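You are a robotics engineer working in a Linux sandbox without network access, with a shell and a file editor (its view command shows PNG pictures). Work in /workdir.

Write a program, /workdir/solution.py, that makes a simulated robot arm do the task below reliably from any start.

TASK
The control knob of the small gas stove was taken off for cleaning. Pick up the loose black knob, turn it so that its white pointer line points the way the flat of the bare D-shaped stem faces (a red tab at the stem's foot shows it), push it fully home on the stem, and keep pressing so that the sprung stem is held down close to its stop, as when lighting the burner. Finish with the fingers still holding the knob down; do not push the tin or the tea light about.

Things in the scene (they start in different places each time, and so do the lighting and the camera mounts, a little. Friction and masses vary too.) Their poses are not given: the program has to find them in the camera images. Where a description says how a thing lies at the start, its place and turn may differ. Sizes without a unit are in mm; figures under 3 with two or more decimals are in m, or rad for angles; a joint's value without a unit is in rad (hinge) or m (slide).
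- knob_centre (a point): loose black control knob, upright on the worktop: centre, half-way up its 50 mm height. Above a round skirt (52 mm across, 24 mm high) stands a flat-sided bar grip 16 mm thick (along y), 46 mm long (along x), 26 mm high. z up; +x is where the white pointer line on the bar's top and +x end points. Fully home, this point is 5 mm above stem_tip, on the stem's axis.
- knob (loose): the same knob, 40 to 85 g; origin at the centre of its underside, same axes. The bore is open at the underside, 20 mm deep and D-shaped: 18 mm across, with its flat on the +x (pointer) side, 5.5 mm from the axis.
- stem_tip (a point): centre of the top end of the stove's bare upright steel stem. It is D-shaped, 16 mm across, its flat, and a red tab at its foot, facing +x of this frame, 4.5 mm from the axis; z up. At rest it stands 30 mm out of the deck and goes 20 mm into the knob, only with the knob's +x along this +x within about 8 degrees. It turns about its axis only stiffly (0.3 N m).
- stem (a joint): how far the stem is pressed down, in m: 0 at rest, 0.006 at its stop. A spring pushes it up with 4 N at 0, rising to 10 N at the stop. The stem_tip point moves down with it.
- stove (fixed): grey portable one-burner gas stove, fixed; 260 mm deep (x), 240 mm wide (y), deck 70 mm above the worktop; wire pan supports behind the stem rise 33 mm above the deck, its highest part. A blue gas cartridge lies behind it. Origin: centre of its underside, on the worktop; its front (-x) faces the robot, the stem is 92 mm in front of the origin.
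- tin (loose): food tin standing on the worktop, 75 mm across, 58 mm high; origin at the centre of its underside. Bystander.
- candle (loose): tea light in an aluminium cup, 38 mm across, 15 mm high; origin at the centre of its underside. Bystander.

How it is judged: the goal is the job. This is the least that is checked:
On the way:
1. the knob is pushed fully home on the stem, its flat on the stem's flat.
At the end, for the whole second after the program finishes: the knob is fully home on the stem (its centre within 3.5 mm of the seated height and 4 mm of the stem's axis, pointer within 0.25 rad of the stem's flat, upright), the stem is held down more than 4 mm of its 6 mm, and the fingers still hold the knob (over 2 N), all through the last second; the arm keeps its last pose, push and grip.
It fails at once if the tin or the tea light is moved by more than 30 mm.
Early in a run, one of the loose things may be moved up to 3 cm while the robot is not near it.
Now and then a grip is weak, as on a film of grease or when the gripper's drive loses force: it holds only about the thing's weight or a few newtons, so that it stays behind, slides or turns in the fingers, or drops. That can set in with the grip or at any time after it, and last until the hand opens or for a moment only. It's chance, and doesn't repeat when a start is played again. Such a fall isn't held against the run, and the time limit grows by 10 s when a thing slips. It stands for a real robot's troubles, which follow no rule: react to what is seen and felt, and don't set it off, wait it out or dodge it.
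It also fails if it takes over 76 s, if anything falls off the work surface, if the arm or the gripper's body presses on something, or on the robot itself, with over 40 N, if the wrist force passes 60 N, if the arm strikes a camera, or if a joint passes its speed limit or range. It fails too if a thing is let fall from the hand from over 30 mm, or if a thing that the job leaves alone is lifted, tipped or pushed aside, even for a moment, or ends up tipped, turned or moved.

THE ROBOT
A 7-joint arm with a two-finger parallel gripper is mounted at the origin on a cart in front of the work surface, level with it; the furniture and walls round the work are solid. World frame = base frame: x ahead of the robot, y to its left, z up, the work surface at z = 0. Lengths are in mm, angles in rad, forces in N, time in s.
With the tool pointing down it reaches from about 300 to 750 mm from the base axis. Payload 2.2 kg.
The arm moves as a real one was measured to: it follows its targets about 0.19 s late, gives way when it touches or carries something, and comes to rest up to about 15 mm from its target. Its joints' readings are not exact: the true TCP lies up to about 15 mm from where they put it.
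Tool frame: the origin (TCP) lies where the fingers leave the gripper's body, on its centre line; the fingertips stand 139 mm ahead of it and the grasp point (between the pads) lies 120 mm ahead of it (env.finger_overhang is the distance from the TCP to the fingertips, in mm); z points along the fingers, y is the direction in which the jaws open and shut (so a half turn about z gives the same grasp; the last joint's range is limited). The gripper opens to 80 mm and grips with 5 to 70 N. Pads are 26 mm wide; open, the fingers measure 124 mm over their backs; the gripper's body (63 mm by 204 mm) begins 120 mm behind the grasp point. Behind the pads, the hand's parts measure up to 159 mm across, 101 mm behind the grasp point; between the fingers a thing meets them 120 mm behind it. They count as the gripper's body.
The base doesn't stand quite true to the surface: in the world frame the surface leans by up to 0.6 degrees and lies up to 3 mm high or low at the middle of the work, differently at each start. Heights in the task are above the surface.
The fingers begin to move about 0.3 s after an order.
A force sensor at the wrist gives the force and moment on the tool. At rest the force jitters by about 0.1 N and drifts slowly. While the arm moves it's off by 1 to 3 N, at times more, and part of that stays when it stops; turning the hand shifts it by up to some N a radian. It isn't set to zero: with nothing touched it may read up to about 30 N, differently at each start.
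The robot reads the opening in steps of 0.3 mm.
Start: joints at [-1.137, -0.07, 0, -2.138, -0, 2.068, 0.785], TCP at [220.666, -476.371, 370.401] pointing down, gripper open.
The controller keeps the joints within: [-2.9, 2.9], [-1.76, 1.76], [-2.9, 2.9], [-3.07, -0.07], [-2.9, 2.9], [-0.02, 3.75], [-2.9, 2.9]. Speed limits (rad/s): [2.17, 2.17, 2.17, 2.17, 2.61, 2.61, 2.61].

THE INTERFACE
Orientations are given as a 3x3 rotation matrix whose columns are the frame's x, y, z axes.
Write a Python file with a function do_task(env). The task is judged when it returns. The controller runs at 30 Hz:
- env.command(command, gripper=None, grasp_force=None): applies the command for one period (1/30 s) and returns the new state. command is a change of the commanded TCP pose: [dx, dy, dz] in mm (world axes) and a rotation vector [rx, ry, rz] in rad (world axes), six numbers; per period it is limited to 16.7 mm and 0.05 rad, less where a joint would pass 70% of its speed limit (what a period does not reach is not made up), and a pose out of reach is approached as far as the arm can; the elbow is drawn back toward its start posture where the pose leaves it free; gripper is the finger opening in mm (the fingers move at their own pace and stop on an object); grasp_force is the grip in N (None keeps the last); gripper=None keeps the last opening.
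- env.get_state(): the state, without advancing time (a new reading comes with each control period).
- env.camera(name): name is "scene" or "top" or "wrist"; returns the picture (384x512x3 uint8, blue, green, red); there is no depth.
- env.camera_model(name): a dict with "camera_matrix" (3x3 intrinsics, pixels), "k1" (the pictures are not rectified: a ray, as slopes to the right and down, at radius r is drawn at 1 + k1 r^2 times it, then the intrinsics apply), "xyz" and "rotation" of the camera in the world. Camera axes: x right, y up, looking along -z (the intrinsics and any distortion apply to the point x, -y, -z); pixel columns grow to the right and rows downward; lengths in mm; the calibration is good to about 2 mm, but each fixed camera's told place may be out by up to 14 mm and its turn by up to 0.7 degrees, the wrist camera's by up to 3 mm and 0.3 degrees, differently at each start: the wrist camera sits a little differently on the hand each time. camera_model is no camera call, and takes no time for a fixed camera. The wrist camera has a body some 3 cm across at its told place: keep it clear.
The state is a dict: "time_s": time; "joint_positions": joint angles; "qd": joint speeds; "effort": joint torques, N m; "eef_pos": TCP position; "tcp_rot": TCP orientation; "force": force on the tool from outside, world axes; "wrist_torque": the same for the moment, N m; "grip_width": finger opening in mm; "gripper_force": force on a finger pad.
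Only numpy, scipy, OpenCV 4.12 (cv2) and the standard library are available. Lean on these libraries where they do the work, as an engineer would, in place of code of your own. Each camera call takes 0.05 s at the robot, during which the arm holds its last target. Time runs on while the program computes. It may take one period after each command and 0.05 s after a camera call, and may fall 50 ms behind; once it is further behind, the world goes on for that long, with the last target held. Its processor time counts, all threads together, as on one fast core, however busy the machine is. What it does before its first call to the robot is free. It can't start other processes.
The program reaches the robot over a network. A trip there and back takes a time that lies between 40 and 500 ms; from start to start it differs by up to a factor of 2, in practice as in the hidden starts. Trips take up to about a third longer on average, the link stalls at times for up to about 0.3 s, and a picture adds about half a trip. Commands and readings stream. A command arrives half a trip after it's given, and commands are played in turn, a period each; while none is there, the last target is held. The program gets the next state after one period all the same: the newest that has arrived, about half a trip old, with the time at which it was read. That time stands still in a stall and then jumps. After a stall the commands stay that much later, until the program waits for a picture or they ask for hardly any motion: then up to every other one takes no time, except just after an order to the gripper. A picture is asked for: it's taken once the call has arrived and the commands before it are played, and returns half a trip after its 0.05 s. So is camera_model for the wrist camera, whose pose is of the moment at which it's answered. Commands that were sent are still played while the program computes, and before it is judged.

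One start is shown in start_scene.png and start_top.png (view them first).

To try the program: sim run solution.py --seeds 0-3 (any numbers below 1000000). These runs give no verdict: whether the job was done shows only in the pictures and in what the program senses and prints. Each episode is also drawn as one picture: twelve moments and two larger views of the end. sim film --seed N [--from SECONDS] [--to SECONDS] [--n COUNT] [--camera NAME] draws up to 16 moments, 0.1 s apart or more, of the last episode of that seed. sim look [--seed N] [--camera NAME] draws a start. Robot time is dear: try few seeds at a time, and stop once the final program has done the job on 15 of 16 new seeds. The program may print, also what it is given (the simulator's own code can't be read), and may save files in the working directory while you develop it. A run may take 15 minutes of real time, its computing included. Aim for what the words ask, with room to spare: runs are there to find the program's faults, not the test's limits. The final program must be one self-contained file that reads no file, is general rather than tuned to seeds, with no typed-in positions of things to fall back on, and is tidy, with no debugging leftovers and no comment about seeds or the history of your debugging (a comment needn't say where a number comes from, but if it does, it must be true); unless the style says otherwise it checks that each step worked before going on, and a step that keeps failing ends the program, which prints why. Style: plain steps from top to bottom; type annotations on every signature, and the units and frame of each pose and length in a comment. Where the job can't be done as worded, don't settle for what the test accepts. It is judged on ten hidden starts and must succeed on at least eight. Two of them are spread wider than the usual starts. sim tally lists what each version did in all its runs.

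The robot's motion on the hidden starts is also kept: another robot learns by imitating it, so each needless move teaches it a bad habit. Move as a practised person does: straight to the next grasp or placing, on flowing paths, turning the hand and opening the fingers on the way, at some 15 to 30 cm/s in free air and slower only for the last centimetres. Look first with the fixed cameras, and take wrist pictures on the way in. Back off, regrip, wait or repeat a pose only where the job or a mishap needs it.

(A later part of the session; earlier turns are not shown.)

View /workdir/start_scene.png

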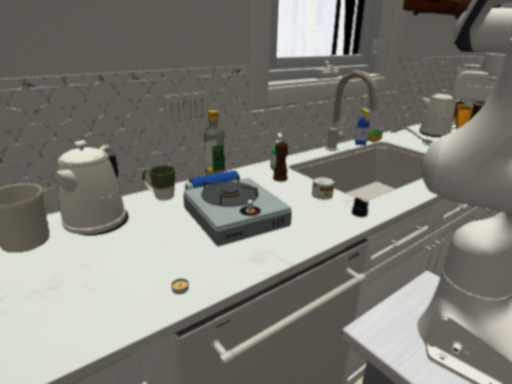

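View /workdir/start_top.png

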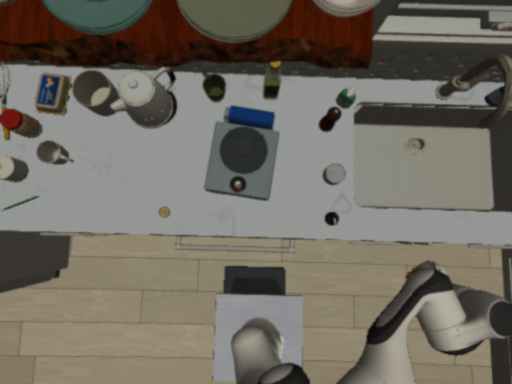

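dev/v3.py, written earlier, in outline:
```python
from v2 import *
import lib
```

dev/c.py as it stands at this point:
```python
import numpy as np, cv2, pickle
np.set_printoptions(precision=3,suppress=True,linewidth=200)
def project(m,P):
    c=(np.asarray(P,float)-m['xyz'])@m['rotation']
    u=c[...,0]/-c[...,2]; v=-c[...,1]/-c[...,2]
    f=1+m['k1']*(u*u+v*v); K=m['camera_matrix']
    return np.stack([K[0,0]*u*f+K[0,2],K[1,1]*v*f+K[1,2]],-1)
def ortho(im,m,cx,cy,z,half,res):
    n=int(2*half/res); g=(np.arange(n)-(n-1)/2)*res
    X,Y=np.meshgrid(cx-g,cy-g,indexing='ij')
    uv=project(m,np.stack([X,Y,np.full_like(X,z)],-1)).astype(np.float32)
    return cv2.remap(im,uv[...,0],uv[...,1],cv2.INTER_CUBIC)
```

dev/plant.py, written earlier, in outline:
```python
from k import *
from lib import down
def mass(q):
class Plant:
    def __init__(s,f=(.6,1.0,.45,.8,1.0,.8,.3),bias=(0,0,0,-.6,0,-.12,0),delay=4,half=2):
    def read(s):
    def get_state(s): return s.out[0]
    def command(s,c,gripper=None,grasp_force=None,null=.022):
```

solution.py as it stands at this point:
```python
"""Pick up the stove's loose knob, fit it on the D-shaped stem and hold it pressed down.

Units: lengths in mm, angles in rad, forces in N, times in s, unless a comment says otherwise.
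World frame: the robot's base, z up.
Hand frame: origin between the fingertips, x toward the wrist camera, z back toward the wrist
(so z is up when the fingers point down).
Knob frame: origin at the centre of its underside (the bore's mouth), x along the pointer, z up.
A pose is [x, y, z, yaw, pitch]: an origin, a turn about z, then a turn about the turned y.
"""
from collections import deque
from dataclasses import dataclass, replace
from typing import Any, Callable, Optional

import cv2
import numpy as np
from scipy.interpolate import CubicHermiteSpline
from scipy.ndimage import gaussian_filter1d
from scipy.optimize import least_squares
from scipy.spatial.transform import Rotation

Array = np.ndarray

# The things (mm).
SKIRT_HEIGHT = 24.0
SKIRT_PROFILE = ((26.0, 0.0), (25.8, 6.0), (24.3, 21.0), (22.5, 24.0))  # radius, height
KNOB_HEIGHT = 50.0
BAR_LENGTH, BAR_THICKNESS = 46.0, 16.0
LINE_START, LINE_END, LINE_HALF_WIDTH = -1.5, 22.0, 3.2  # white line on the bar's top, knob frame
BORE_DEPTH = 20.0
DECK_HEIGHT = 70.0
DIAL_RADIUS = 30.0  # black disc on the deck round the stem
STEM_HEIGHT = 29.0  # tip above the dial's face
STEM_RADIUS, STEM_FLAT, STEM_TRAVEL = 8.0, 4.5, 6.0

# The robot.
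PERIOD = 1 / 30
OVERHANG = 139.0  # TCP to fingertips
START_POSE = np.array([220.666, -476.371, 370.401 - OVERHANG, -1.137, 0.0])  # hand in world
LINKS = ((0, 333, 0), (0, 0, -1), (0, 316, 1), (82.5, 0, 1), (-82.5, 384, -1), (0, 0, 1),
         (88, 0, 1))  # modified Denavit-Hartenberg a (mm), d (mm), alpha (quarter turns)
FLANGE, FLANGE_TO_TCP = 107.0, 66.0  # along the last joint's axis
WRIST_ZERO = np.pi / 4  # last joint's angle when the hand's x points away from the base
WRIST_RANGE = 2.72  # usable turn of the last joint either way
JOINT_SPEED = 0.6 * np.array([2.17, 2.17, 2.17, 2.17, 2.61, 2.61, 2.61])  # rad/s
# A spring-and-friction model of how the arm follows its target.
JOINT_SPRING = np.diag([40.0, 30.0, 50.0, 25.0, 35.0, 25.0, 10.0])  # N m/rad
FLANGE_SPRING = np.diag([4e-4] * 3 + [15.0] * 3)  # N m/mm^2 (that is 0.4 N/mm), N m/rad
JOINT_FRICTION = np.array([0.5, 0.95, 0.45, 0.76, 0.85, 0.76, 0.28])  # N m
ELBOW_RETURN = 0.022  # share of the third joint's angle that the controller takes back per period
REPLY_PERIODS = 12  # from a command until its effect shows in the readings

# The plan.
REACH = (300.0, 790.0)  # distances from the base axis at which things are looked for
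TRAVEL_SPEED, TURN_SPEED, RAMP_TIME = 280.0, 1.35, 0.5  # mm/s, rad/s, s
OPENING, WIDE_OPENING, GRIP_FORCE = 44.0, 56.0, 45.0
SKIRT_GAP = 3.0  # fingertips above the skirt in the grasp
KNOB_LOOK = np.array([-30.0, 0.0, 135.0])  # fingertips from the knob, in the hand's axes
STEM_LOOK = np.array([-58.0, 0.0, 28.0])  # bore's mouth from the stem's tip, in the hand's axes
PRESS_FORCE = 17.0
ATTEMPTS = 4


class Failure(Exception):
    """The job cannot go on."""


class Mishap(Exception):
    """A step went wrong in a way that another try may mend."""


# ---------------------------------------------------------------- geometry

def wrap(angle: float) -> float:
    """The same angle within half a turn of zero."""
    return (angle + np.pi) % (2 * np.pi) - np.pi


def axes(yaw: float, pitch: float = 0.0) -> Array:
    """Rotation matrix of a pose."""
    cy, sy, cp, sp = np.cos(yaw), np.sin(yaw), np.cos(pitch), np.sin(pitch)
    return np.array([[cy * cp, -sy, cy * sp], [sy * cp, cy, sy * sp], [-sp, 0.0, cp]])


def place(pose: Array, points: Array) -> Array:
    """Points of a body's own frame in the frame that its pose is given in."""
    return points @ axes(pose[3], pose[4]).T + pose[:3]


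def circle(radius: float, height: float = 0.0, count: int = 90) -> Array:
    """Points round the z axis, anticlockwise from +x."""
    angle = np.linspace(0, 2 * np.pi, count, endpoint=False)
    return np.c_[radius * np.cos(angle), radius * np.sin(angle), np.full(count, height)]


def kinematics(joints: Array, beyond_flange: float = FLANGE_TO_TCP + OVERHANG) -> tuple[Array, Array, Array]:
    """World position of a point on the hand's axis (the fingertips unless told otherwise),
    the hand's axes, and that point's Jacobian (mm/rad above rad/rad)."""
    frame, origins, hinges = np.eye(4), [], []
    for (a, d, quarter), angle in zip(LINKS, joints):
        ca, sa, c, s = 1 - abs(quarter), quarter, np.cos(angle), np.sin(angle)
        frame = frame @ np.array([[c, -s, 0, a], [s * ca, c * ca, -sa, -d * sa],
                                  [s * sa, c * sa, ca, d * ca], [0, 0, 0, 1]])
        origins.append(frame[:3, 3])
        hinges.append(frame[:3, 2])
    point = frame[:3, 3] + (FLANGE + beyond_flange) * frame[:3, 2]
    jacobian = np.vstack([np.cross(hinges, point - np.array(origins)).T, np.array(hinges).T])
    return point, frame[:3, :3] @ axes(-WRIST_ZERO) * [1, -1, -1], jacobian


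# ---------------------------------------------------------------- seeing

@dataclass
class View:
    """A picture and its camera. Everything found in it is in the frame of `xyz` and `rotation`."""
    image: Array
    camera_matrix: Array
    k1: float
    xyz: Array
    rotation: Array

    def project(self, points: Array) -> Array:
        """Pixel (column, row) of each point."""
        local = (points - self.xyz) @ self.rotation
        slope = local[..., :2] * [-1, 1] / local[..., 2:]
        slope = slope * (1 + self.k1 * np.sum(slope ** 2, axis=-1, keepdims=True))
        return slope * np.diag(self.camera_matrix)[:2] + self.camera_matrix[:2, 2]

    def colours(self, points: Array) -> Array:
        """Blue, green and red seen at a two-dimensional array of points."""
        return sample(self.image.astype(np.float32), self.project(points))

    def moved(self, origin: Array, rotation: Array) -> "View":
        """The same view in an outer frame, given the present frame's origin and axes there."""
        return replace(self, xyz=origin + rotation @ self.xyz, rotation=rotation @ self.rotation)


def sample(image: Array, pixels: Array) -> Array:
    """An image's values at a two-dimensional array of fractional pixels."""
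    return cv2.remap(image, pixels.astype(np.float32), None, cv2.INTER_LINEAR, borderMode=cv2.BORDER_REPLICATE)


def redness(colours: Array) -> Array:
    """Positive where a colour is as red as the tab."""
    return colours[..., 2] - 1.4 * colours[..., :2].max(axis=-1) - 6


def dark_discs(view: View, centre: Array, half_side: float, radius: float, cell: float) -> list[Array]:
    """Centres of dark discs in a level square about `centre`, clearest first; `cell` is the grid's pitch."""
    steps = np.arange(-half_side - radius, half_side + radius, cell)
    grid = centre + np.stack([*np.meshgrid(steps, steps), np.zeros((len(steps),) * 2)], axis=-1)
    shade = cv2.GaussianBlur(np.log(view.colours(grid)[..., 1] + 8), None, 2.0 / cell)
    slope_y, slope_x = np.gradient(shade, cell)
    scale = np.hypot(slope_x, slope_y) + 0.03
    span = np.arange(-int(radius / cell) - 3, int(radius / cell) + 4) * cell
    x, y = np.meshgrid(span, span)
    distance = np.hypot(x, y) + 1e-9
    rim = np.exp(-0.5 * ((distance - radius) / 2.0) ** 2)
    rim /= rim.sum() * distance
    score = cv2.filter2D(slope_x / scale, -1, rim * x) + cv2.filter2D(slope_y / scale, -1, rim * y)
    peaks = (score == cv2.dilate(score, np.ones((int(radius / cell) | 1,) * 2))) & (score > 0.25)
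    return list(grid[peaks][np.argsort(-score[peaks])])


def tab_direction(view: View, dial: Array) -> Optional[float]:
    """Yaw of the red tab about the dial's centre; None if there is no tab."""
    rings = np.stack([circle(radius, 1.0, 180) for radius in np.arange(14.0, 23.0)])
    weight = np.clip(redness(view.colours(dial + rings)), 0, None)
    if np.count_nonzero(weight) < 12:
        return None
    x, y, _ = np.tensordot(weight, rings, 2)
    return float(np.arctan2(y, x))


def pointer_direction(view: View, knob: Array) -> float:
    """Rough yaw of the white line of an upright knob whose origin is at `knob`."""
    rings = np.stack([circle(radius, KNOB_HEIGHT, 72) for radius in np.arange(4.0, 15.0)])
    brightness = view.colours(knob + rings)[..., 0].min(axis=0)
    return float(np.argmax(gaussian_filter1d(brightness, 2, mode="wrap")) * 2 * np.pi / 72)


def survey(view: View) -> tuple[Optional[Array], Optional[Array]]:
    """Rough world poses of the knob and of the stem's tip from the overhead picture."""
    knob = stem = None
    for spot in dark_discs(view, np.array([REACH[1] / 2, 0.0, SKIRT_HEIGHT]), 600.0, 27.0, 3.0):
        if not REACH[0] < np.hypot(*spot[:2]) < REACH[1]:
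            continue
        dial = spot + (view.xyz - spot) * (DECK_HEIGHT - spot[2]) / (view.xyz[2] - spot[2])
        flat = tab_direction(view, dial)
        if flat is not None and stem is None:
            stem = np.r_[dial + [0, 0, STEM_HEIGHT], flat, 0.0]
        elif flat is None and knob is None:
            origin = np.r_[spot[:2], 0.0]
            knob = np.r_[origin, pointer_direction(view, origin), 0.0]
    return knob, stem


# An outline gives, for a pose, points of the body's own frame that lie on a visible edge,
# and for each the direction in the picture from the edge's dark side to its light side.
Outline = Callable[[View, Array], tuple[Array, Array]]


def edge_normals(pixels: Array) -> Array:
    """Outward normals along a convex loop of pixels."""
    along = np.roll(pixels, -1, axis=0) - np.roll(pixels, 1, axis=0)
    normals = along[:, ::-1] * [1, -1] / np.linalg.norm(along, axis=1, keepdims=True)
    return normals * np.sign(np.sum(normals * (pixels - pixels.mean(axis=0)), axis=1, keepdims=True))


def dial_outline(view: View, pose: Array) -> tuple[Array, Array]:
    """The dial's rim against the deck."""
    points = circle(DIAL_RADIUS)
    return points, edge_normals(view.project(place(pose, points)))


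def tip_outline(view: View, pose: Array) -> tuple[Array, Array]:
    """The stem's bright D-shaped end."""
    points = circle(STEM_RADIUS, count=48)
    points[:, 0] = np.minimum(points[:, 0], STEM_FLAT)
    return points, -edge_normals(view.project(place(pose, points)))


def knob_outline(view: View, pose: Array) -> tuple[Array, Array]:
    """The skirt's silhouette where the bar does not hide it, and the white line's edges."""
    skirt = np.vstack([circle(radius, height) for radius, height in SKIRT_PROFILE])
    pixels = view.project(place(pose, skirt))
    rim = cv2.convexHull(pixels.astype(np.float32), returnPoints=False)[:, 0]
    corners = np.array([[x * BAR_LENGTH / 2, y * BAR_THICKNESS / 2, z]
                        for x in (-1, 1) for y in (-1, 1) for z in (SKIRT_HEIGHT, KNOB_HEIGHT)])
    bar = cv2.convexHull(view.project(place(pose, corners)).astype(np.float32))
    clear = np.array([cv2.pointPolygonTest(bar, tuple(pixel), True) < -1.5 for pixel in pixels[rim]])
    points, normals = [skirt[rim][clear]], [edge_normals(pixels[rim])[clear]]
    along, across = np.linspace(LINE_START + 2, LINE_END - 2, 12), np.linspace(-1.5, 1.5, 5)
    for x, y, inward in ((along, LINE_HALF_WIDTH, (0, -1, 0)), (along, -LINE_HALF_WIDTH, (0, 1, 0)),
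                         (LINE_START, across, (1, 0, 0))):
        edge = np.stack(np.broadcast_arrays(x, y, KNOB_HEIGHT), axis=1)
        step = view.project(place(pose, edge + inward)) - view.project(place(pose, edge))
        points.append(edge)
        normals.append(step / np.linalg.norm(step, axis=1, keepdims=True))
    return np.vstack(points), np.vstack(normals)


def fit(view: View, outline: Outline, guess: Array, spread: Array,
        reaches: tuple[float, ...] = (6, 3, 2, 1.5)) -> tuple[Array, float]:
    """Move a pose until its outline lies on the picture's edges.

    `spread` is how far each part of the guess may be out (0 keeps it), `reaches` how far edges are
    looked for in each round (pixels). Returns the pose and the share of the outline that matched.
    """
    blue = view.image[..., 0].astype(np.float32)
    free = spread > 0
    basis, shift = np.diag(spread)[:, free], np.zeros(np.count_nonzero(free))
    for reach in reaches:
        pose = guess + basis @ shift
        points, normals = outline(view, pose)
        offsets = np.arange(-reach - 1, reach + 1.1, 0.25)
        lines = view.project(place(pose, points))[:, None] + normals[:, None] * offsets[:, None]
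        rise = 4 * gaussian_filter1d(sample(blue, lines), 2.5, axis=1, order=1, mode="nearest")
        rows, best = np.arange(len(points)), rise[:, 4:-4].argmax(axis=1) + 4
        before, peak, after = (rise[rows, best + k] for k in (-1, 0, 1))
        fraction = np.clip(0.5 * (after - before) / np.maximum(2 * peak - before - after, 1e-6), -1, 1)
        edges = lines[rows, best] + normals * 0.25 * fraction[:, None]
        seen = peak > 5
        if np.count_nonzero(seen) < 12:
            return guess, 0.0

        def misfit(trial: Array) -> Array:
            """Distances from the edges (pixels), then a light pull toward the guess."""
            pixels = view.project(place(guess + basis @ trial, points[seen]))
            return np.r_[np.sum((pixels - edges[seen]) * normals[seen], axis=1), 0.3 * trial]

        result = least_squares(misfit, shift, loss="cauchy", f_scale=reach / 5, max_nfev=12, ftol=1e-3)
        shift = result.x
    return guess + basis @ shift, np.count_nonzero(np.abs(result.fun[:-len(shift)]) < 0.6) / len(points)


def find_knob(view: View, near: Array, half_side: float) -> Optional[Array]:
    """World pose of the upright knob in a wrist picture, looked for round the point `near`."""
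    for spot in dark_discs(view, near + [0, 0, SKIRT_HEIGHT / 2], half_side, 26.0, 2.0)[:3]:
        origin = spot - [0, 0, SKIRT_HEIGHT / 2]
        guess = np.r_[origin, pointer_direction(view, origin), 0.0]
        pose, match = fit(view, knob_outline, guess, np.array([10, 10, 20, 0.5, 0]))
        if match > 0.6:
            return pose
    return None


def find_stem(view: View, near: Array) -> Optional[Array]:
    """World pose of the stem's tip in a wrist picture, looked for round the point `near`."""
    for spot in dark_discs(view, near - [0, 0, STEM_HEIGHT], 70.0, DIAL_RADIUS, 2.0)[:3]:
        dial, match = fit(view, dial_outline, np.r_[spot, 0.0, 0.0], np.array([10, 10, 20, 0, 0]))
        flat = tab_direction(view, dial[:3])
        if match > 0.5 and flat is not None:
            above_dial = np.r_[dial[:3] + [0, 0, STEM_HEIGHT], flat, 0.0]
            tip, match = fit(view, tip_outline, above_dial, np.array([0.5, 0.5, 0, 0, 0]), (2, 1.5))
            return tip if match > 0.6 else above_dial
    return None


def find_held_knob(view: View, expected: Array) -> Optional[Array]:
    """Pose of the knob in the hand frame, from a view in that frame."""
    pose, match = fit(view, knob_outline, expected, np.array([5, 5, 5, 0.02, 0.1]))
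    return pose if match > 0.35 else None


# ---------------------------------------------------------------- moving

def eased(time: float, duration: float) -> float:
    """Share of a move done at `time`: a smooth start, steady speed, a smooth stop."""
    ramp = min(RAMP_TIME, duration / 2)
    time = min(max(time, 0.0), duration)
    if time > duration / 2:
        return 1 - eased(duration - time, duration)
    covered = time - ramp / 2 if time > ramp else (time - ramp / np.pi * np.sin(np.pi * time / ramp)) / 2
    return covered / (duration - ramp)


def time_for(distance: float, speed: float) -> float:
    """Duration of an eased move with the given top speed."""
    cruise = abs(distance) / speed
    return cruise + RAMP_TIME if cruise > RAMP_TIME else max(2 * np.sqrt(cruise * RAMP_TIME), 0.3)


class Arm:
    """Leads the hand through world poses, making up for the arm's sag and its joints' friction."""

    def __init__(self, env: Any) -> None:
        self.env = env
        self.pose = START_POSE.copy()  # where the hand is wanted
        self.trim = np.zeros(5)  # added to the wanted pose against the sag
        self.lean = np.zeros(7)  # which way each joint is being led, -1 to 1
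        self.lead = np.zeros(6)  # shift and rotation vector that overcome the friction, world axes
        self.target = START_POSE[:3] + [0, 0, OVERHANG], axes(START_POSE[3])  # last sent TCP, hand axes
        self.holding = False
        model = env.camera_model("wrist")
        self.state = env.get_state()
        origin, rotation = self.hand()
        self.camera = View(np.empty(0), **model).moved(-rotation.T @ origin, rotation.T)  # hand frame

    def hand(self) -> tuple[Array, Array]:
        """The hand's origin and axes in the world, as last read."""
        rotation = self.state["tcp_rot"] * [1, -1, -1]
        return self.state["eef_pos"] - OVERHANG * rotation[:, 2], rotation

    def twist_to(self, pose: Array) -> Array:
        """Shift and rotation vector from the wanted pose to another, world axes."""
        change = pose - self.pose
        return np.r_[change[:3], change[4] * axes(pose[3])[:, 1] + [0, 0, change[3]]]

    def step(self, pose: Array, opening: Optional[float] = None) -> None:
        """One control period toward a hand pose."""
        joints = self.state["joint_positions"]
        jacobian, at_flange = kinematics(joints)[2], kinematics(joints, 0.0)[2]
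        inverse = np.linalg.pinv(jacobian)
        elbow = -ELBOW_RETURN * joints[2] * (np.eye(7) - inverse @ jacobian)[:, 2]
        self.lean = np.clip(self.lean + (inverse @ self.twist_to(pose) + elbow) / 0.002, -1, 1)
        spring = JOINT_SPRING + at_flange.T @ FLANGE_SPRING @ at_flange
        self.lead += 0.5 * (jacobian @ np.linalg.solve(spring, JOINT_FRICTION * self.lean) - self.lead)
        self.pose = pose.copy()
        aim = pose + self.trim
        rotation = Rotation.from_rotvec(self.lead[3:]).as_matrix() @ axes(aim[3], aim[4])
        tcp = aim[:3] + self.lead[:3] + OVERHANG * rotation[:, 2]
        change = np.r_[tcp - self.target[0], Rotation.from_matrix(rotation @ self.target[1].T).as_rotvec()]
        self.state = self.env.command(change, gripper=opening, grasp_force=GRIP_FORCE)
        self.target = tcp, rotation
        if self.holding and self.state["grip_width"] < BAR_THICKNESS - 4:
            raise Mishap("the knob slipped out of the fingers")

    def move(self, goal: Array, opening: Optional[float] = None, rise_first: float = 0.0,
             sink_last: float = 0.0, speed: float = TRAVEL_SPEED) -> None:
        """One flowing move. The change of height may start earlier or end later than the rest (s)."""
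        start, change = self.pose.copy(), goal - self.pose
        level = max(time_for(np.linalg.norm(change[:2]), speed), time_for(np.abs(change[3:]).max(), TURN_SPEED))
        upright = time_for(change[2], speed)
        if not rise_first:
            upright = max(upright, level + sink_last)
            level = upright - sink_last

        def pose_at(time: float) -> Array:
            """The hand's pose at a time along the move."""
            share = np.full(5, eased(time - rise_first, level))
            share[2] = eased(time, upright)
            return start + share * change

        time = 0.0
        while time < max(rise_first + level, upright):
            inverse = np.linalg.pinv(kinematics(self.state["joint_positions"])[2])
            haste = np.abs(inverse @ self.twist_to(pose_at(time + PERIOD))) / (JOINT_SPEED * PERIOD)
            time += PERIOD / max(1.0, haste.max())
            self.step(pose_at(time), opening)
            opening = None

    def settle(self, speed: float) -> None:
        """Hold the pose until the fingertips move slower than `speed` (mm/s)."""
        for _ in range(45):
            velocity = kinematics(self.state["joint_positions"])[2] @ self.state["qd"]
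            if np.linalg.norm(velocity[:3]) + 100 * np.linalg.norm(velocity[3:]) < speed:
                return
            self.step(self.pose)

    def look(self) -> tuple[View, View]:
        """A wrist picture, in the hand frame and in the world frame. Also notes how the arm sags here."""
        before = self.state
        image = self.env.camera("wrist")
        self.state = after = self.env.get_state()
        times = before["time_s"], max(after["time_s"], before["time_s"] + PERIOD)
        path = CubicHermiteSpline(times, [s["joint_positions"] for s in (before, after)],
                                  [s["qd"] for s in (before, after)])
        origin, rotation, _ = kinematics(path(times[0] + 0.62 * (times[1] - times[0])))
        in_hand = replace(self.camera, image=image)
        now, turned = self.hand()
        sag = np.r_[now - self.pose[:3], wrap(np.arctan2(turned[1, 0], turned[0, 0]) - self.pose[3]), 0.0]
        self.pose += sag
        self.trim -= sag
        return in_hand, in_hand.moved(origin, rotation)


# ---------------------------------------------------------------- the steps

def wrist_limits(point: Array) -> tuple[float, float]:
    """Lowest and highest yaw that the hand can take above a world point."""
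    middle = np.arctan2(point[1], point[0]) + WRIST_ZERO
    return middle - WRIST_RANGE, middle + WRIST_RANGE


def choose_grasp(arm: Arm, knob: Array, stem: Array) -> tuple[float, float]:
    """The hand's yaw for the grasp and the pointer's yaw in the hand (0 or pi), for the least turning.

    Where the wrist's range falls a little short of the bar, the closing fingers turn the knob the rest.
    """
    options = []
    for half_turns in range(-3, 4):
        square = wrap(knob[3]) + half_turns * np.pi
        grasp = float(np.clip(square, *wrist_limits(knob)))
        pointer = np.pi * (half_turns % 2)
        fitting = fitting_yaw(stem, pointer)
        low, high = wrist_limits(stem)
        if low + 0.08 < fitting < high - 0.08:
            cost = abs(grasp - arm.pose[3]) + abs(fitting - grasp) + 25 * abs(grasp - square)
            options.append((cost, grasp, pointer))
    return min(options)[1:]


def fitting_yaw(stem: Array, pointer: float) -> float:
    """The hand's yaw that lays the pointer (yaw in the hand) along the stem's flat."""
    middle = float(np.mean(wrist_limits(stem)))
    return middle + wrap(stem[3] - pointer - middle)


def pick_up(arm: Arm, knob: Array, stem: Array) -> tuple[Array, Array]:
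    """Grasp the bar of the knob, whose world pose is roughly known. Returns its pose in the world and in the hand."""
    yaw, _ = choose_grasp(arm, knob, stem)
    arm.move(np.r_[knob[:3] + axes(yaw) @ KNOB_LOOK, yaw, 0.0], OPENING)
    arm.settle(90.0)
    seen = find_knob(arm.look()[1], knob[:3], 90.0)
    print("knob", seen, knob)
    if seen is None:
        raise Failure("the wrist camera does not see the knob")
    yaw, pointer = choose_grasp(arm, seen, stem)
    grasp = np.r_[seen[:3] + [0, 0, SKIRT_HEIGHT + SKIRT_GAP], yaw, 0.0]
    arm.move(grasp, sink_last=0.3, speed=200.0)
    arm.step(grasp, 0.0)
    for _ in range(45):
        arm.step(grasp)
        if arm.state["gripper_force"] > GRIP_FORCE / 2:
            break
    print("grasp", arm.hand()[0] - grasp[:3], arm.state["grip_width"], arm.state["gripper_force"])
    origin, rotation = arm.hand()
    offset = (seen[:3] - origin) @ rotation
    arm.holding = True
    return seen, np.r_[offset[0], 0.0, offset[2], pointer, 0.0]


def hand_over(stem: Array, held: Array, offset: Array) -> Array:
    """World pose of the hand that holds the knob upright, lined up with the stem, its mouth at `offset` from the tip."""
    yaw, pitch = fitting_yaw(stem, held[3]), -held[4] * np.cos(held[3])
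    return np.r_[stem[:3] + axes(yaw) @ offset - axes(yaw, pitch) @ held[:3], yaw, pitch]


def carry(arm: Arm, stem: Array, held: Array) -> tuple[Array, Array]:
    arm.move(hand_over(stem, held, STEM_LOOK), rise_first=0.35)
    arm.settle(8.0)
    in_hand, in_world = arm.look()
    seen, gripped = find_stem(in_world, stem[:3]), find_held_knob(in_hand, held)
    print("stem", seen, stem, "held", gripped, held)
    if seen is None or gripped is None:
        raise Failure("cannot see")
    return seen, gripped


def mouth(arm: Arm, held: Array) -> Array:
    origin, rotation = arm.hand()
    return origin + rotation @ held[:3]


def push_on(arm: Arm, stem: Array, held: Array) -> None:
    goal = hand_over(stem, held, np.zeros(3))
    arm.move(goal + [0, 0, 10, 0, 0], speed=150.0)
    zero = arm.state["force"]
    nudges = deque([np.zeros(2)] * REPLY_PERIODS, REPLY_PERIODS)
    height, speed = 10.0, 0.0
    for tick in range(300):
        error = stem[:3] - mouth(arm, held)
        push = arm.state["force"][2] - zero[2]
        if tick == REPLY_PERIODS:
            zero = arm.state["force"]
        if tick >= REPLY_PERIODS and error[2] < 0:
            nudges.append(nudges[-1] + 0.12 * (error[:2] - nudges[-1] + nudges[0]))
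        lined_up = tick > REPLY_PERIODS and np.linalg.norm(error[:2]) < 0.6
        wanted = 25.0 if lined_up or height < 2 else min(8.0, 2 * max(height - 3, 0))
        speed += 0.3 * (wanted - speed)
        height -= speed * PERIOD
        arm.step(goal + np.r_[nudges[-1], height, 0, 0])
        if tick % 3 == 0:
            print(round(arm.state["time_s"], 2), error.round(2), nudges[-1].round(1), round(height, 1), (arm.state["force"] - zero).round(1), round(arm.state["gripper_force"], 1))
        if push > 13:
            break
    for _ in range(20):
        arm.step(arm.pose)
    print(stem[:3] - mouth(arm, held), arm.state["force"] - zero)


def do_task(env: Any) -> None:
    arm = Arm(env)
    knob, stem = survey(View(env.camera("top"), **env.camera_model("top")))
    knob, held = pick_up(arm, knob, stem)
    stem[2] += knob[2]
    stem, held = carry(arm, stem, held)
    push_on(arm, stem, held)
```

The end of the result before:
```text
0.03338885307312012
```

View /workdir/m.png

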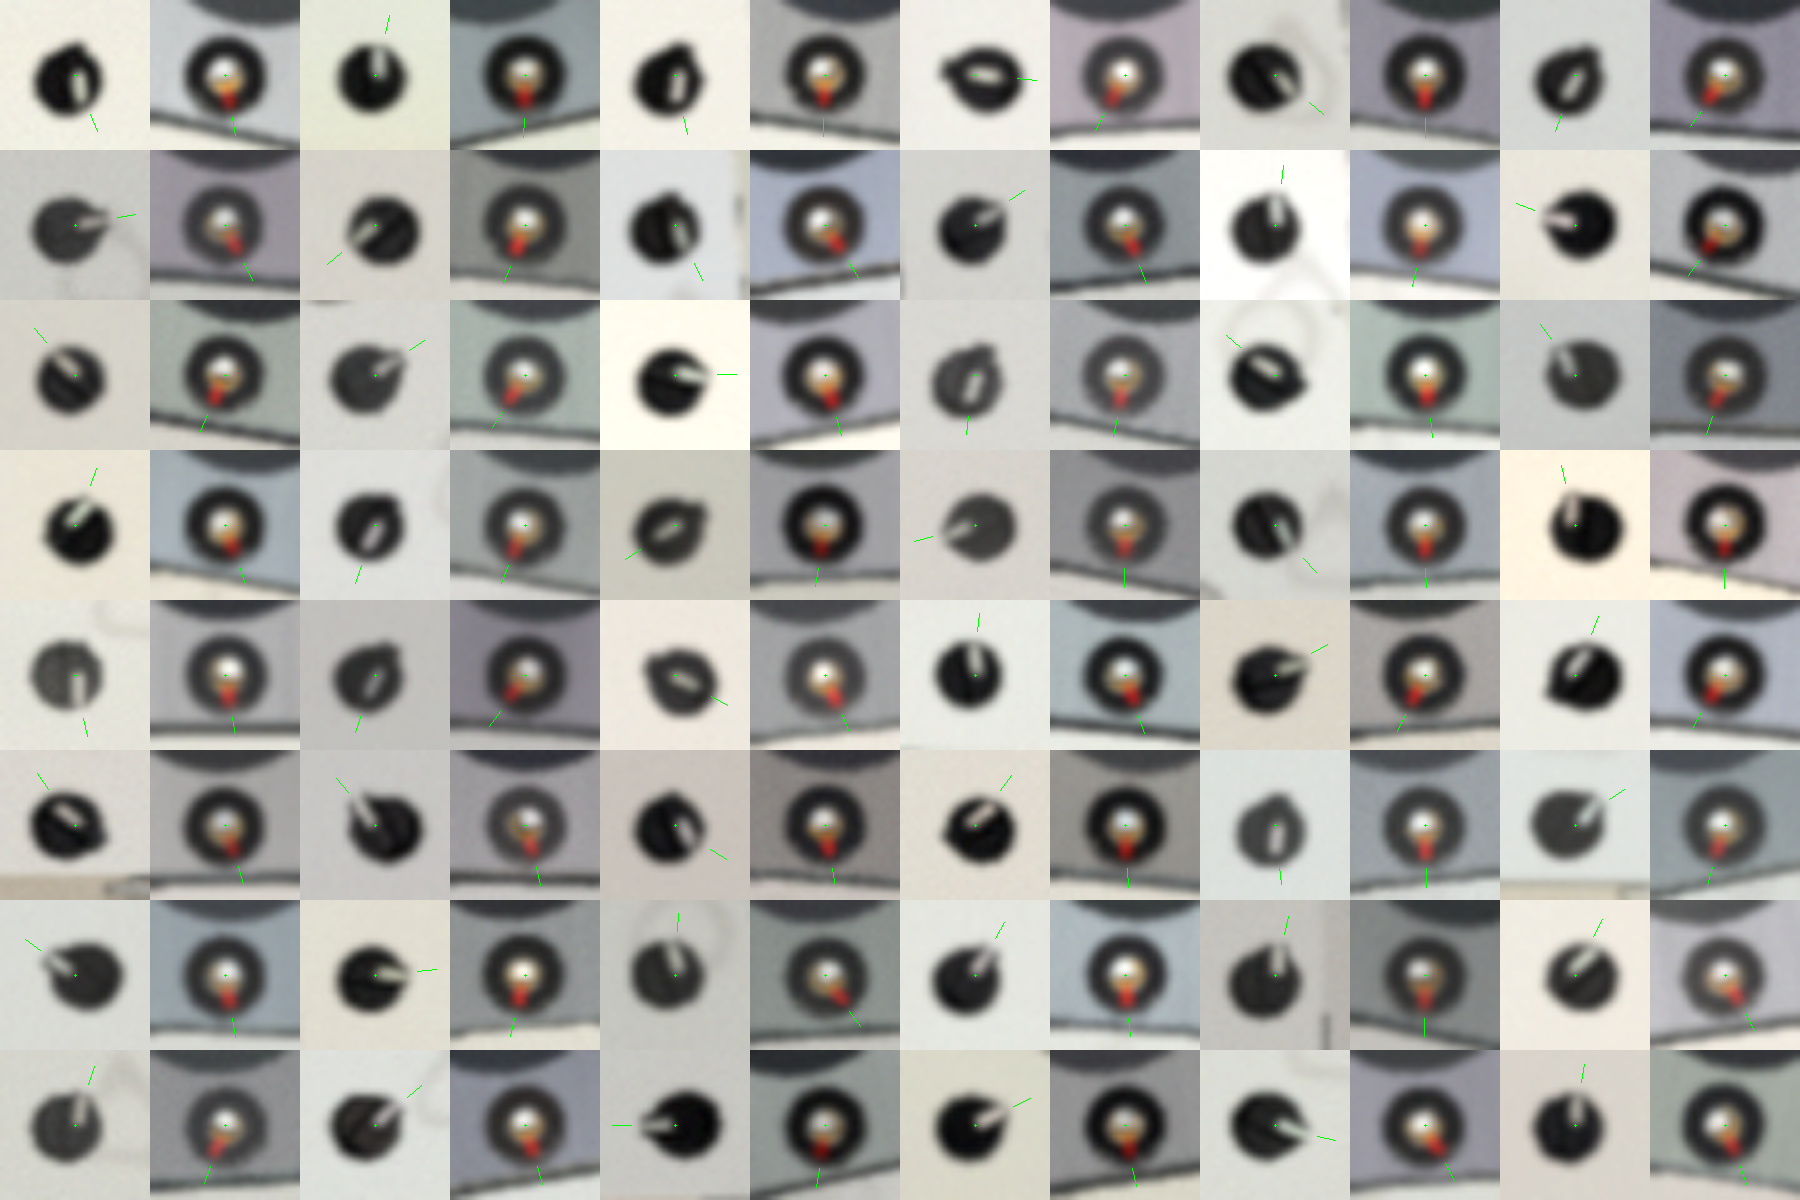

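```bash
cd /workdir; sed -i 's/np.array(\[REACH\[1\] \/ 2, 0.0, SKIRT_HEIGHT\])/np.array([REACH[1] \/ 2, 0.0, 16.0])/' solution.py; cat > dev/t_w.py <<'E'
import sys; sys.path.insert(0,'/workdir')
from solution import *
import time
from v3 import pics,pics2,cam
for t,im,m in [(p[0],p[1],p[2]) for p in pics[:3]]+[(p[0],p[1],cam(p[3])) for p in [pics2[i] for i in (1,2,6)]]:
    t0=time.time(); print(t,find_knob(View(im,**m),np.array([617,-182,0.]),90),time.time()-t0)
for t,im,m in [(p[0],p[1],p[2]) for p in pics[3:]]+[(p[0],p[1],cam(p[3])) for p in pics2[7:]]:
    t0=time.time(); print(t,find_stem(View(im,**m),np.array([580,120,100.])),time.time()-t0)
s=pics[0][3]; p,R,J=kinematics(s['joint_positions']); print(p-s['eef_pos']-139*s['tcp_rot'][:,2],R-s['tcp_rot']*[1,-1,-1])
E
cd dev; python3 t_w.py; cd ..; cat solution.py dev/rec.py > dbg.py; sim run dbg.py --seeds 0
```

```text
k330 [ 618.876 -211.304    4.184    3.197    0.   ] 0.015074491500854492
k260 [ 619.14  -209.019    5.871    3.205    0.   ] 0.013172149658203125
k210 [ 619.143 -208.232    7.193    3.194    0.   ] 0.012565135955810547
above [ 626.176 -196.581    5.299    3.26     0.   ] 0.012580394744873047
low [ 626.237 -195.587    7.046    4.445    0.   ] 0.012859106063842773
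lifted [ 629.978 -212.355    2.329    3.265    0.   ] 0.013036012649536133
s380 [568.349 124.161 108.335  -3.013   0.   ] 0.01225590705871582
s310 [568.778 125.103 109.709  -3.012   0.   ] 0.012756109237670898
s290o [568.886 124.638 110.447  -3.005   0.   ] 0.012763023376464844
s290 [568.535 125.803 109.934  -3.007   0.   ] 0.012891292572021484
s290pi [573.327 126.247 109.767  -3.014   0.   ] 0.01240086555480957
closed [573.296 126.989 110.008  -3.014   0.   ] 0.013320446014404297
stem [573.843 126.722 109.422  -3.011   0.   ] 0.014256715774536133
over [574.095 126.045 110.512  -3.012   0.   ] 0.01265406608581543
down [572.677 127.682 110.984  -3.009   0.   ] 0.014240026473999023
[-0. -0. -0.] [[-0. -0.  0.]
 [ 0. -0.  0.]
 [-0. -0.  0.]]
seed 0: stopped at 6.41 s: the program stopped with an error, or used up its computing time (6.41 s, 0.05 s of it while the program computed)
  peaks (forces smoothed over 0.04 s; joint_speed as a share of its limit): {'wrist_N': 5.18, 'joint_speed': 0.27}
  printed:
    Traceback (most recent call last):
      File "/workdir/dbg.py", line 552, in do_task
        try: _task(r)
             ~~~~~^^^
      File "/workdir/dbg.py", line 527, in do_task
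        stem, held = carry(arm, stem, held)
                     ~~~~~^^^^^^^^^^^^^^^^^
      File "/workdir/dbg.py", line 480, in carry
        arm.move(hand_over(stem, held, STEM_LOOK), rise_first=0.35)
        ~~~~~~~~^^^^^^^^^^^^^^^^^^^^^^^^^^^^^^^^^^^^^^^^^^^^^^^^^^^
      File "/workdir/dbg.py", line 389, in move
        self.step(pose_at(time), opening)
        ~~~~~~~~~^^^^^^^^^^^^^^^^^^^^^^^^
      File "/workdir/dbg.py", line 366, in step
        raise Mishap("the knob slipped out of the fingers")
    program.Mishap: the knob slipped out of the fingers
    knob [ 618.14 -192.45    6.08    3.21    0.  ] [ 617.   -183.      0.      3.49    0.  ]
    grasp [-4.53  1.6   1.54] 13.899 44.98757690191269
    END 5.97 dev/runs/9213818064.pkl cpu [0.   0.01 0.04] 0.0
seed 0 drawn, picture: /workdir/pics/film_5_0.png
1 run
```

```bash
cd /workdir; cat > dev/lg.py <<'E'
import sys,glob; sys.path.insert(0,'/workdir/dev')
from c import *
f=sorted(glob.glob('/workdir/dev/runs/*.pkl'))[int(sys.argv[1])] if sys.argv[1][0]=='-' else '/workdir/dev/runs/'+sys.argv[1]+'.pkl'
d=pickle.load(open(f,'rb')); t0,t1,st=float(sys.argv[2]),float(sys.argv[3]),int(sys.argv[4]); np.set_printoptions(precision=1)
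p=np.array([220.666,-476.371,370.401]); f0=None
for i,(c,g,s) in enumerate(d['log']):
    p=p+c[:3]
    if t0<=s['time_s']<=t1 and (i%st==0 or g is not None):
        if f0 is None: f0=s['force']
        print('%.2f'%s['time_s'],p-[0,0,139],s['eef_pos']+139*s['tcp_rot'][:,2],s['force']-f0,'w%.1f f%.1f'%(s['grip_width'],s['gripper_force']),g if g is not None else '')
E
python3 dev/lg.py -1 2 7 2
```

View /workdir/pics/film_5_0.png

```text
2.05 [ 518.5 -255.8  152.7] [ 424.8 -314.1  179.8] [0. 0. 0.] w44.1 f0.0 
2.08 [ 533.4 -244.2  148.8] [ 431.9 -308.   177.4] [-2.7 -0.6 -0.6] w44.1 f0.0 
2.19 [ 548.2 -232.8  144.9] [ 455.8 -288.8  171.2] [-3.7 -0.5 -0.8] w44.1 f0.0 
2.23 [ 562.3 -221.8  141.2] [ 464.9 -282.3  169.5] [-2.9 -0.2  0.4] w44.1 f0.0 
2.33 [ 574.4 -212.3  138. ] [ 484.9 -269.2  165.9] [-2.7  0.2  1. ] w44.1 f0.0 
2.38 [ 583.9 -205.   135.5] [ 495.7 -261.8  163.6] [-4.5 -2.4  0. ] w44.1 f0.0 
2.45 [ 590.3 -200.   133.9] [ 512.  -249.9  159.8] [-3.6 -0.8 -0.7] w44.1 f0.0 
2.52 [ 593.6 -197.6  132.9] [ 526.5 -238.9  156.1] [-4.8 -2.9 -0.7] w44.1 f0.0 
2.58 [ 594.7 -197.   132.6] [ 539.1 -229.1  152.8] [-4.5 -2.6  0.4] w44.1 f0.0 
2.65 [ 594.9 -196.3  132.7] [ 554.6 -217.   148.5] [-2.9 -2.5  0.1] w44.1 f0.0 
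2.71 [ 594.8 -195.1  133.1] [ 565.6 -208.6  145.2] [-3.6 -1.2 -1.6] w44.1 f0.0 
2.77 [ 594.4 -194.3  133.7] [ 576.3 -200.8  141.7] [-2.1 -1.6 -2.2] w44.1 f0.0 
2.86 [ 593.9 -193.9  134.2] [ 586.1 -194.   138. ] [-3.2 -3.3 -0.1] w44.1 f0.0 
2.92 [ 593.3 -193.7  134.8] [ 591.1 -191.2  135.9] [-2.3 -2.8 -0.7] w44.1 f0.0 
3.34 [ 593.4 -193.6  134.8] [ 595.1 -195.6  134.7] [-4.1 -3.8 -0.3] w44.1 f0.0 
3.40 [ 595.8 -193.3  132. ] [ 595.2 -195.4  134.7] [-4.3 -3.7 -0.1] w44.1 f0.0 
3.47 [ 598.4 -193.1  128. ] [ 595.3 -195.1  134.7] [-4.3 -3.5 -0.3] w44.1 f0.0 
3.54 [ 601.7 -193.4  121.7] [ 595.3 -194.8  134.7] [-4.2 -3.5 -0.4] w44.1 f0.0 
3.59 [ 605.7 -194.   112.8] [ 595.4 -194.7  134.7] [-4.4 -3.3 -0.2] w44.1 f0.0 
3.67 [ 610.  -193.7  101.6] [ 595.3 -194.9  134.5] [-4.4 -3.5 -0.4] w44.1 f0.0 
3.74 [ 613.8 -193.3   88.9] [ 595.3 -195.   134.1] [-4.5 -3.7 -0.1] w44.1 f0.0 
3.80 [ 615.8 -192.7   75.4] [ 595.3 -195.3  133. ] [-4.  -3.8  0.8] w44.1 f0.0 
3.86 [ 614.2 -191.5   61.5] [ 595.7 -195.4  130.7] [-4.2 -3.4  0.5] w44.1 f0.0 
3.92 [ 613.6 -191.1   49.8] [ 597.4 -195.2  125.9] [-4.8 -2.8  0.2] w44.1 f0.0 
3.98 [ 613.4 -191.    40.7] [ 599.7 -194.8  120.5] [-4.6 -3.3  0.7] w44.1 f0.0 
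4.08 [ 613.2 -191.    34.4] [ 604.8 -193.3  105.6] [-2.8 -3.4  1.7] w44.1 f0.0 
4.13 [ 613.1 -190.8   30.8] [ 607.4 -192.3   94.8] [-3.2 -5.6  0.1] w44.1 f0.0 
4.21 [ 613.  -190.4   29.4] [ 609.4 -191.1   79.2] [-2.1 -2.7  0.7] w44.1 f0.0 
4.27 [ 613.  -189.9   29.3] [ 610.3 -190.4   67.1] [-2.9 -3.3  0.1] w44.1 f0.0 
4.34 [ 612.8 -189.4   29.5] [ 610.6 -190.    52.7] [-4.  -2.7 -1.8] w44.1 f0.0 0.0
4.41 [ 612.6 -189.4   29.8] [ 610.4 -189.9   42.3] [-4.5 -1.  -0.9] w44.1 f0.0 
4.47 [ 612.4 -189.4   30. ] [ 610.  -190.    35.7] [-3.5 -1.3 -2. ] w44.1 f0.0 
4.53 [ 612.2 -189.4   30.2] [ 610.1 -190.3   31.8] [-3.9 -1.2  2.5] w44.1 f3.6 
4.61 [ 612.  -189.4   30.4] [ 610.5 -190.4   31.5] [-3.3 -1.9 -0.1] w44.1 f3.9 
4.67 [ 611.9 -189.4   30.6] [ 610.7 -190.4   31.7] [-3.5 -2.6 -0.7] w44.1 f3.9 
4.72 [ 611.8 -189.3   30.8] [ 610.7 -190.3   31.7] [-3.8 -2.2 -0.5] w44.1 f3.8 
4.80 [ 611.7 -189.3   30.9] [ 610.8 -190.    31.7] [-3.7 -2.2 -0.8] w44.1 f3.8 
4.87 [ 611.5 -189.3   31.1] [ 610.8 -189.9   31.7] [-3.6 -2.2 -0.6] w41.4 f18.9 
4.93 [ 611.4 -189.2   31.3] [ 612.2 -191.    33.4] [-2.7 -2.1  3.5] w35.6 f3.1 
5.00 [ 611.3 -189.2   31.5] [ 613.4 -191.8   34.8] [-2.8 -2.2  0. ] w29.2 f0.3 
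5.08 [ 611.2 -189.2   31.7] [ 613.5 -191.4   34.7] [-3.6 -2.1 -0.3] w21.7 f0.2 
5.12 [ 611.1 -189.2   31.9] [ 613.6 -191.1   34.7] [-4.2 -2.1 -0.3] w16.6 f0.1 
5.20 [ 610.9 -189.1   32.1] [ 613.6 -190.9   34.6] [-4.5 -2.3  3.3] w13.9 f45.0 
5.28 [ 609.4 -188.7   34.9] [ 613.6 -190.9   34.6] [-4.1 -2.4  2.7] w13.9 f45.0 
5.34 [ 607.3 -188.3   40.2] [ 613.6 -190.8   34.6] [-3.9 -2.3  2.4] w13.9 f45.0 
5.41 [ 607.4 -188.3   47.5] [ 613.6 -190.8   34.6] [-3.8 -2.2  2.3] w13.9 f45.0 
5.47 [ 608.4 -188.6   58.3] [ 613.6 -190.8   34.6] [-3.7 -2.3  2.1] w13.9 f45.0 
5.54 [ 610.  -189.    72.6] [ 613.6 -190.8   34.6] [-3.2 -2.5  1.1] w13.9 f45.0 
5.60 [ 610.9 -188.4   89.4] [ 613.7 -190.8   34.8] [-3.7 -2.4 -0.4] w13.9 f45.0 
5.66 [ 607.5 -184.6  106.9] [ 613.4 -190.8   34.9] [-3.2 -2.1 -1. ] w13.9 f45.0 
5.70 [ 604.4 -178.3  124. ] [ 612.7 -190.6   35.5] [-3.6 -2.4 -1.2] w13.9 f45.0 
5.81 [ 601.  -169.   139.1] [ 611.2 -190.5   41.8] [-3.3 -2.3 -1.9] w15.6 f7.8 
5.86 [ 596.6 -156.4  151. ] [ 611.5 -190.6   48.3] [-3.8 -2.8 -2.1] w15.6 f4.5 
5.93 [ 591.9 -141.2  158.6] [ 612.9 -191.    62.7] [-1.7 -2.  -0.1] w13.6 f3.8
```

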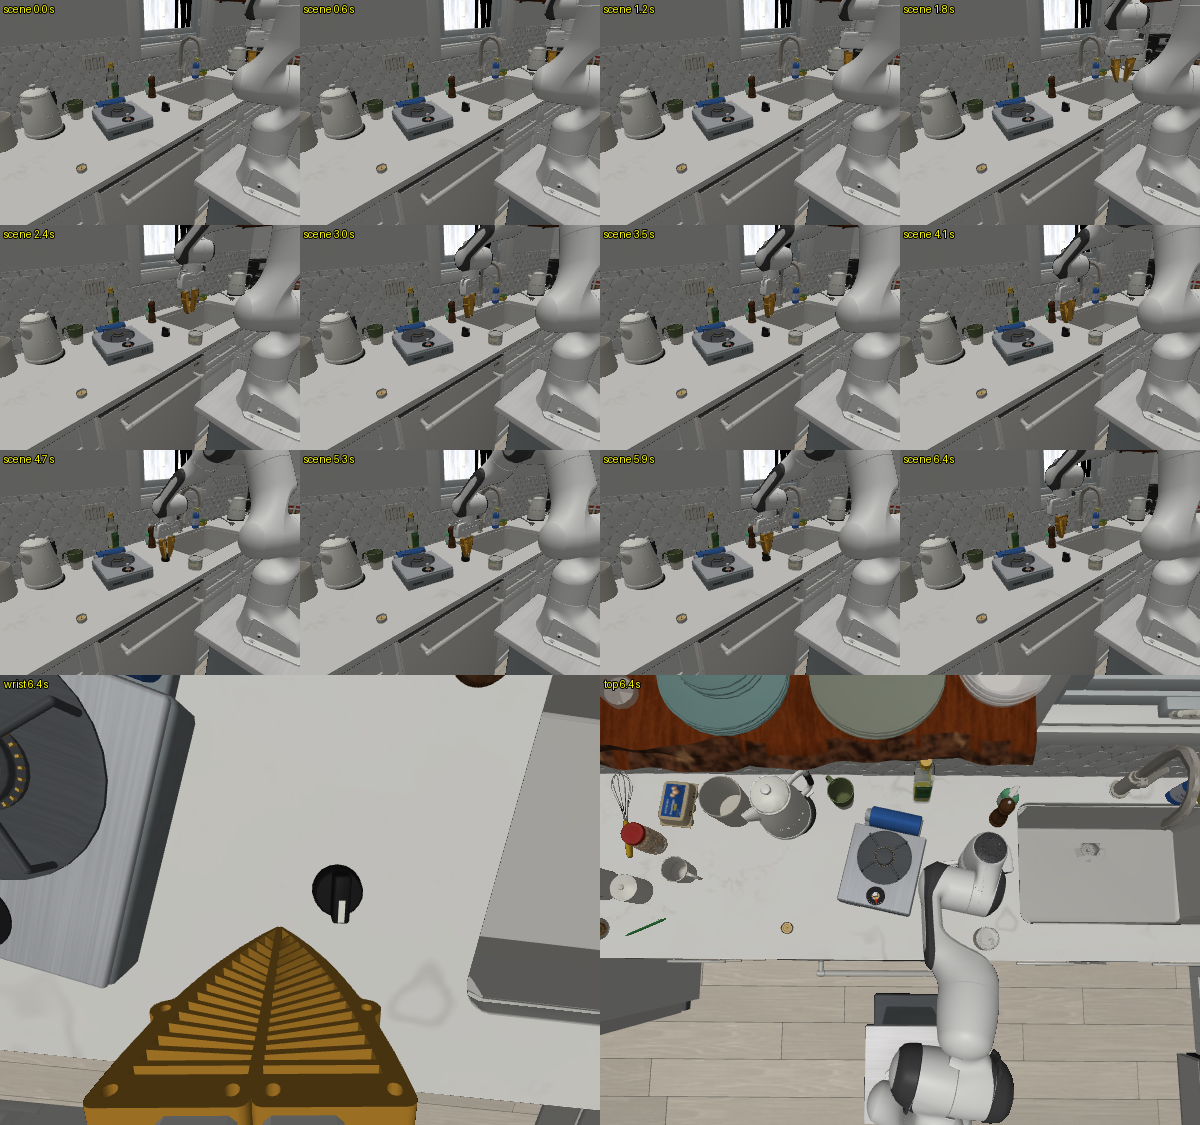

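```bash
cd /workdir/dev; cat > ctl.py <<'E'
from plant import *
from collections import deque
from multiprocessing import Pool
import sys; sys.path.insert(0,'/workdir')
from solution import eased,time_for,kinematics,axes,JOINT_SPRING,FLANGE_SPRING
F=np.array([.55,1.0,.45,.8,.95,.8,.3]);B=np.array([0,0,0,-.6,0,-.12,0])
class Arm:
    def __init__(s,env,al,eps,sm):
        s.env=env;s.pose=np.array([220.666,-476.371,370.401-139,-1.137]);s.p=s.pose[:3]+[0,0,139];s.R=axes(s.pose[3]);s.s=env.get_state();s.al=al;s.eps=eps;s.sm=sm;s.off=np.zeros(6);s.trim=np.zeros(3)
    def step(s,pose):
        q=s.s['joint_positions'];o,Rm,J=kinematics(q);Jf=kinematics(q,0)[2];Ji=np.linalg.pinv(J)
        e=np.r_[pose[:3]-o,Rot.from_matrix(axes(pose[3])@Rm.T).as_rotvec()]
        s.h=np.clip(Ji@e/s.eps,-1,1)
        s.off+=s.sm*(J@np.linalg.solve(JOINT_SPRING+Jf.T@FLANGE_SPRING@Jf,s.al*F*s.h+B)-s.off);o=s.off
        R=Rot.from_rotvec(o[3:]).as_matrix()@axes(pose[3]);p=pose[:3]+s.trim+o[:3]+139*R[:,2]
        s.s=s.env.command(np.r_[p-s.p,Rot.from_matrix(R@s.R.T).as_rotvec()]);s.p=p;s.R=R;s.pose=pose.copy()
    def tip(s): return s.s['eef_pos']+139*s.s['tcp_rot'][:,2]
    def move(s,b,T,late=0):
        a=s.pose.copy();n=int((T+late)*30)
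        for i in range(1,n+1):
            w=np.full(4,eased(i/30,T));w[2]=eased(i/30,T+late);s.step(a+(b-a)*w)
def trial(a):
    seed,al,eps,sm,g,verbose=a
    r=np.random.default_rng(seed);P=Plant(f=np.array([.6,1,.45,.8,1,.8,.3])*r.uniform(.88,1.12,7),bias=B+r.normal(0,1,7)*[.03,.1,.03,.1,.03,.03,.02],delay=r.integers(4,7),half=r.integers(2,4))
    A=Arm(P,al,eps,sm);move=A.move
    st=np.array([r.uniform(480,600),r.uniform(-100,150)]);yaw=r.choice([0,2.9])+r.uniform(-.6,.4);k=np.array([r.uniform(420,620),r.choice([-200,280]),27,r.uniform(-1.5,3)])
    move(k+[-30*np.cos(k[3]),-30*np.sin(k[3]),108,0],4);move(A.pose,.25);P.camera(0);A.s=P.get_state()
    move(k,.75,.3);move(k,.7);eg=A.tip()-k[:3];P.bias+=np.array([0,-.35,0,-.25,0,-.05,0])*r.uniform(.7,1.3)*np.array([1,1,1,-1,1,-1,1])*-1
    move(A.pose+[0,0,120,0],.7);move(np.r_[st-58*np.array([np.cos(yaw),np.sin(yaw)]),155,yaw],2.6);move(A.pose,.6);P.camera(0);A.s=P.get_state()
    move(np.r_[st,137,yaw],.9);out=[];hist=deque([np.zeros(2)]*12,12);b=A.pose.copy()
    for i in range(1,70):
        t=i/30;p=b-[0,0,6*t,0];e=st-(A.s['eef_pos']+166*A.s['tcp_rot'][:,2])[:2]
        p[:2]+=(A.s['tcp_rot'][:,2]*-27)[:2]
        if i>12: hist.append(hist[-1]+g*(e-(hist[-1]-hist[0])))
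        A.trim[:2]=hist[-1];A.step(p);out.append(e)
        if verbose and i%3==0:print('%.1f'%t,e,A.trim,A.h.round(1),A.off[:3])
    return np.array(out)[[12,18,24,33,45,66]],eg
if __name__=='__main__':
  with Pool(4) as pool:
    for al,eps,sm,g in [(.9,.002,.3,0),(.9,.002,.3,.05),(.9,.002,.3,.1),(.8,.002,.3,.06),(.9,.001,.3,.05),(.9,.004,.3,.05),(1,.002,.3,.05),(.9,.002,.15,.05)]:
        R=pool.map(trial,[(s,al,eps,sm,g,0) for s in range(20)]);o=np.array([r[0] for r in R]);print(al,eps,sm,g,'grasp',np.abs([r[1] for r in R]).max(0).round(1),'\n rms',np.sqrt((o**2).sum(2).mean(0)).round(2),'max',np.linalg.norm(o,axis=2).max(0).round(1))
E
OMP_NUM_THREADS=1 python3 ctl.py
```

```text
0.9 0.002 0.3 0 grasp [3.3 1.9 4.9] 
 rms [1.95 1.18 1.53 1.53 0.87 1.12] max [3.8 2.2 2.5 3.3 1.7 2.3]
0.9 0.002 0.3 0.05 grasp [3.3 1.9 4.9] 
 rms [1.95 1.18 1.55 1.71 1.12 1.13] max [3.8 2.2 2.6 3.8 2.3 2.8]
0.9 0.002 0.3 0.1 grasp [3.3 1.9 4.9] 
 rms [1.95 1.18 1.57 1.85 1.46 1.43] max [3.8 2.2 2.7 4.2 3.2 3.4]
0.8 0.002 0.3 0.06 grasp [2.4 1.5 4.8] 
 rms [1.95 1.22 1.57 1.5  0.86 0.8 ] max [3.4 2.1 2.7 3.1 1.6 1.7]
0.9 0.001 0.3 0.05 grasp [3.4 1.9 4.9] 
 rms [1.99 1.19 1.56 1.81 1.41 1.47] max [3.8 2.2 2.7 4.  3.1 3.2]
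0.9 0.004 0.3 0.05 grasp [3.3 1.6 5.2] 
 rms [1.92 1.17 1.52 1.49 0.9  0.75] max [3.8 2.2 2.6 3.2 1.7 1.5]
1 0.002 0.3 0.05 grasp [4.3 2.  5. ] 
 rms [2.12 1.35 1.75 1.9  1.48 1.35] max [4.2 2.2 3.  4.2 3.  3. ]
0.9 0.002 0.15 0.05 grasp [2.8 1.7 5.6] 
 rms [2.   1.28 1.33 1.69 1.01 0.71] max [3.8 2.5 1.9 3.6 2.1 1.5]
```

```bash
cd /workdir/dev; python3 - <<'E'
s=open('ctl.py').read()
s=s.replace("s.h=np.clip(Ji@e/s.eps,-1,1)","d=pose-s.pose;dq=Ji@np.r_[d[:3],0,0,d[3]]-.022*q[2]*(np.eye(7)-Ji@J)[:,2]*s.eps[2];s.h=np.clip(s.h+dq/s.eps[0]+Ji@e/s.eps[1],-1,1)").replace("s.trim=np.zeros(3)","s.trim=np.zeros(3);s.h=np.zeros(7)")
s=s.replace("np.array([0,-.35,0,-.25,0,-.05,0])*r.uniform(.7,1.3)*np.array([1,1,1,-1,1,-1,1])*-1","np.array([0,-.35,0,.28,0,.05,0])*r.uniform(-.35,.35)")
i=s.index("[(.9,.002,.3,0)");j=s.index("]:",i)
s=s[:i]+"[(.9,(.002,1e9,1),.4,.1),(.9,(.002,.02,1),.4,.05),(.9,(.002,.05,1),.4,.05),(.9,(.002,.05,1),.4,.1),(.9,(.004,.05,1),.4,.05),(.9,(1e9,.05,0),.4,.03),(.9,(.002,.12,1),.4,.08),(.8,(.002,.05,1),.4,.08),(1,(.002,.05,1),.4,.05)"+s[j:]
open('ctl.py','w').write(s)
E
OMP_NUM_THREADS=1 python3 ctl.py
```

```text
0.9 (0.002, 1000000000.0, 1) 0.4 0.1 grasp [4.7 2.6 4.8] 
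 rms [1.45 0.99 0.96 0.77 0.62 0.36] max [2.9 2.  1.6 1.3 1.6 0.8]
0.9 (0.002, 0.02, 1) 0.4 0.05 grasp [2.5 1.5 6.4] 
 rms [1.65 1.1  1.11 1.04 0.83 0.58] max [3.3 1.9 1.9 1.7 1.7 1.3]
0.9 (0.002, 0.05, 1) 0.4 0.05 grasp [2.4 1.7 6.2] 
 rms [1.48 1.19 1.24 1.22 0.81 0.62] max [2.7 2.6 2.6 2.3 1.5 1.5]
0.9 (0.002, 0.05, 1) 0.4 0.1 grasp [2.4 1.7 6.2] 
 rms [1.48 1.19 1.25 1.17 0.86 0.67] max [2.7 2.6 2.6 2.1 1.9 1.7]
0.9 (0.004, 0.05, 1) 0.4 0.05 grasp [2.4 1.6 6.6] 
 rms [1.56 1.23 1.25 1.29 0.87 0.69] max [2.9 2.7 2.7 2.5 1.6 1.6]
0.9 (1000000000.0, 0.05, 0) 0.4 0.03 grasp [2.8 2.1 6.9] 
 rms [1.98 1.5  1.37 1.36 1.23 0.79] max [3.7 2.7 2.2 2.1 2.  1.8]
0.9 (0.002, 0.12, 1) 0.4 0.08 grasp [2.8 1.2 6. ] 
 rms [1.42 1.18 1.23 1.21 0.8  0.67] max [2.7 2.6 2.6 2.4 1.6 1.9]
0.8 (0.002, 0.05, 1) 0.4 0.08 grasp [2.9 1.6 5.8] 
 rms [1.73 1.24 1.3  1.18 0.84 0.5 ] max [3.7 2.1 2.1 2.1 1.5 1.4]
1 (0.002, 0.05, 1) 0.4 0.05 grasp [2.2 1.7 6.6] 
 rms [1.53 1.48 1.52 1.33 0.8  0.75] max [2.6 3.4 3.4 2.4 1.7 1.6]
```

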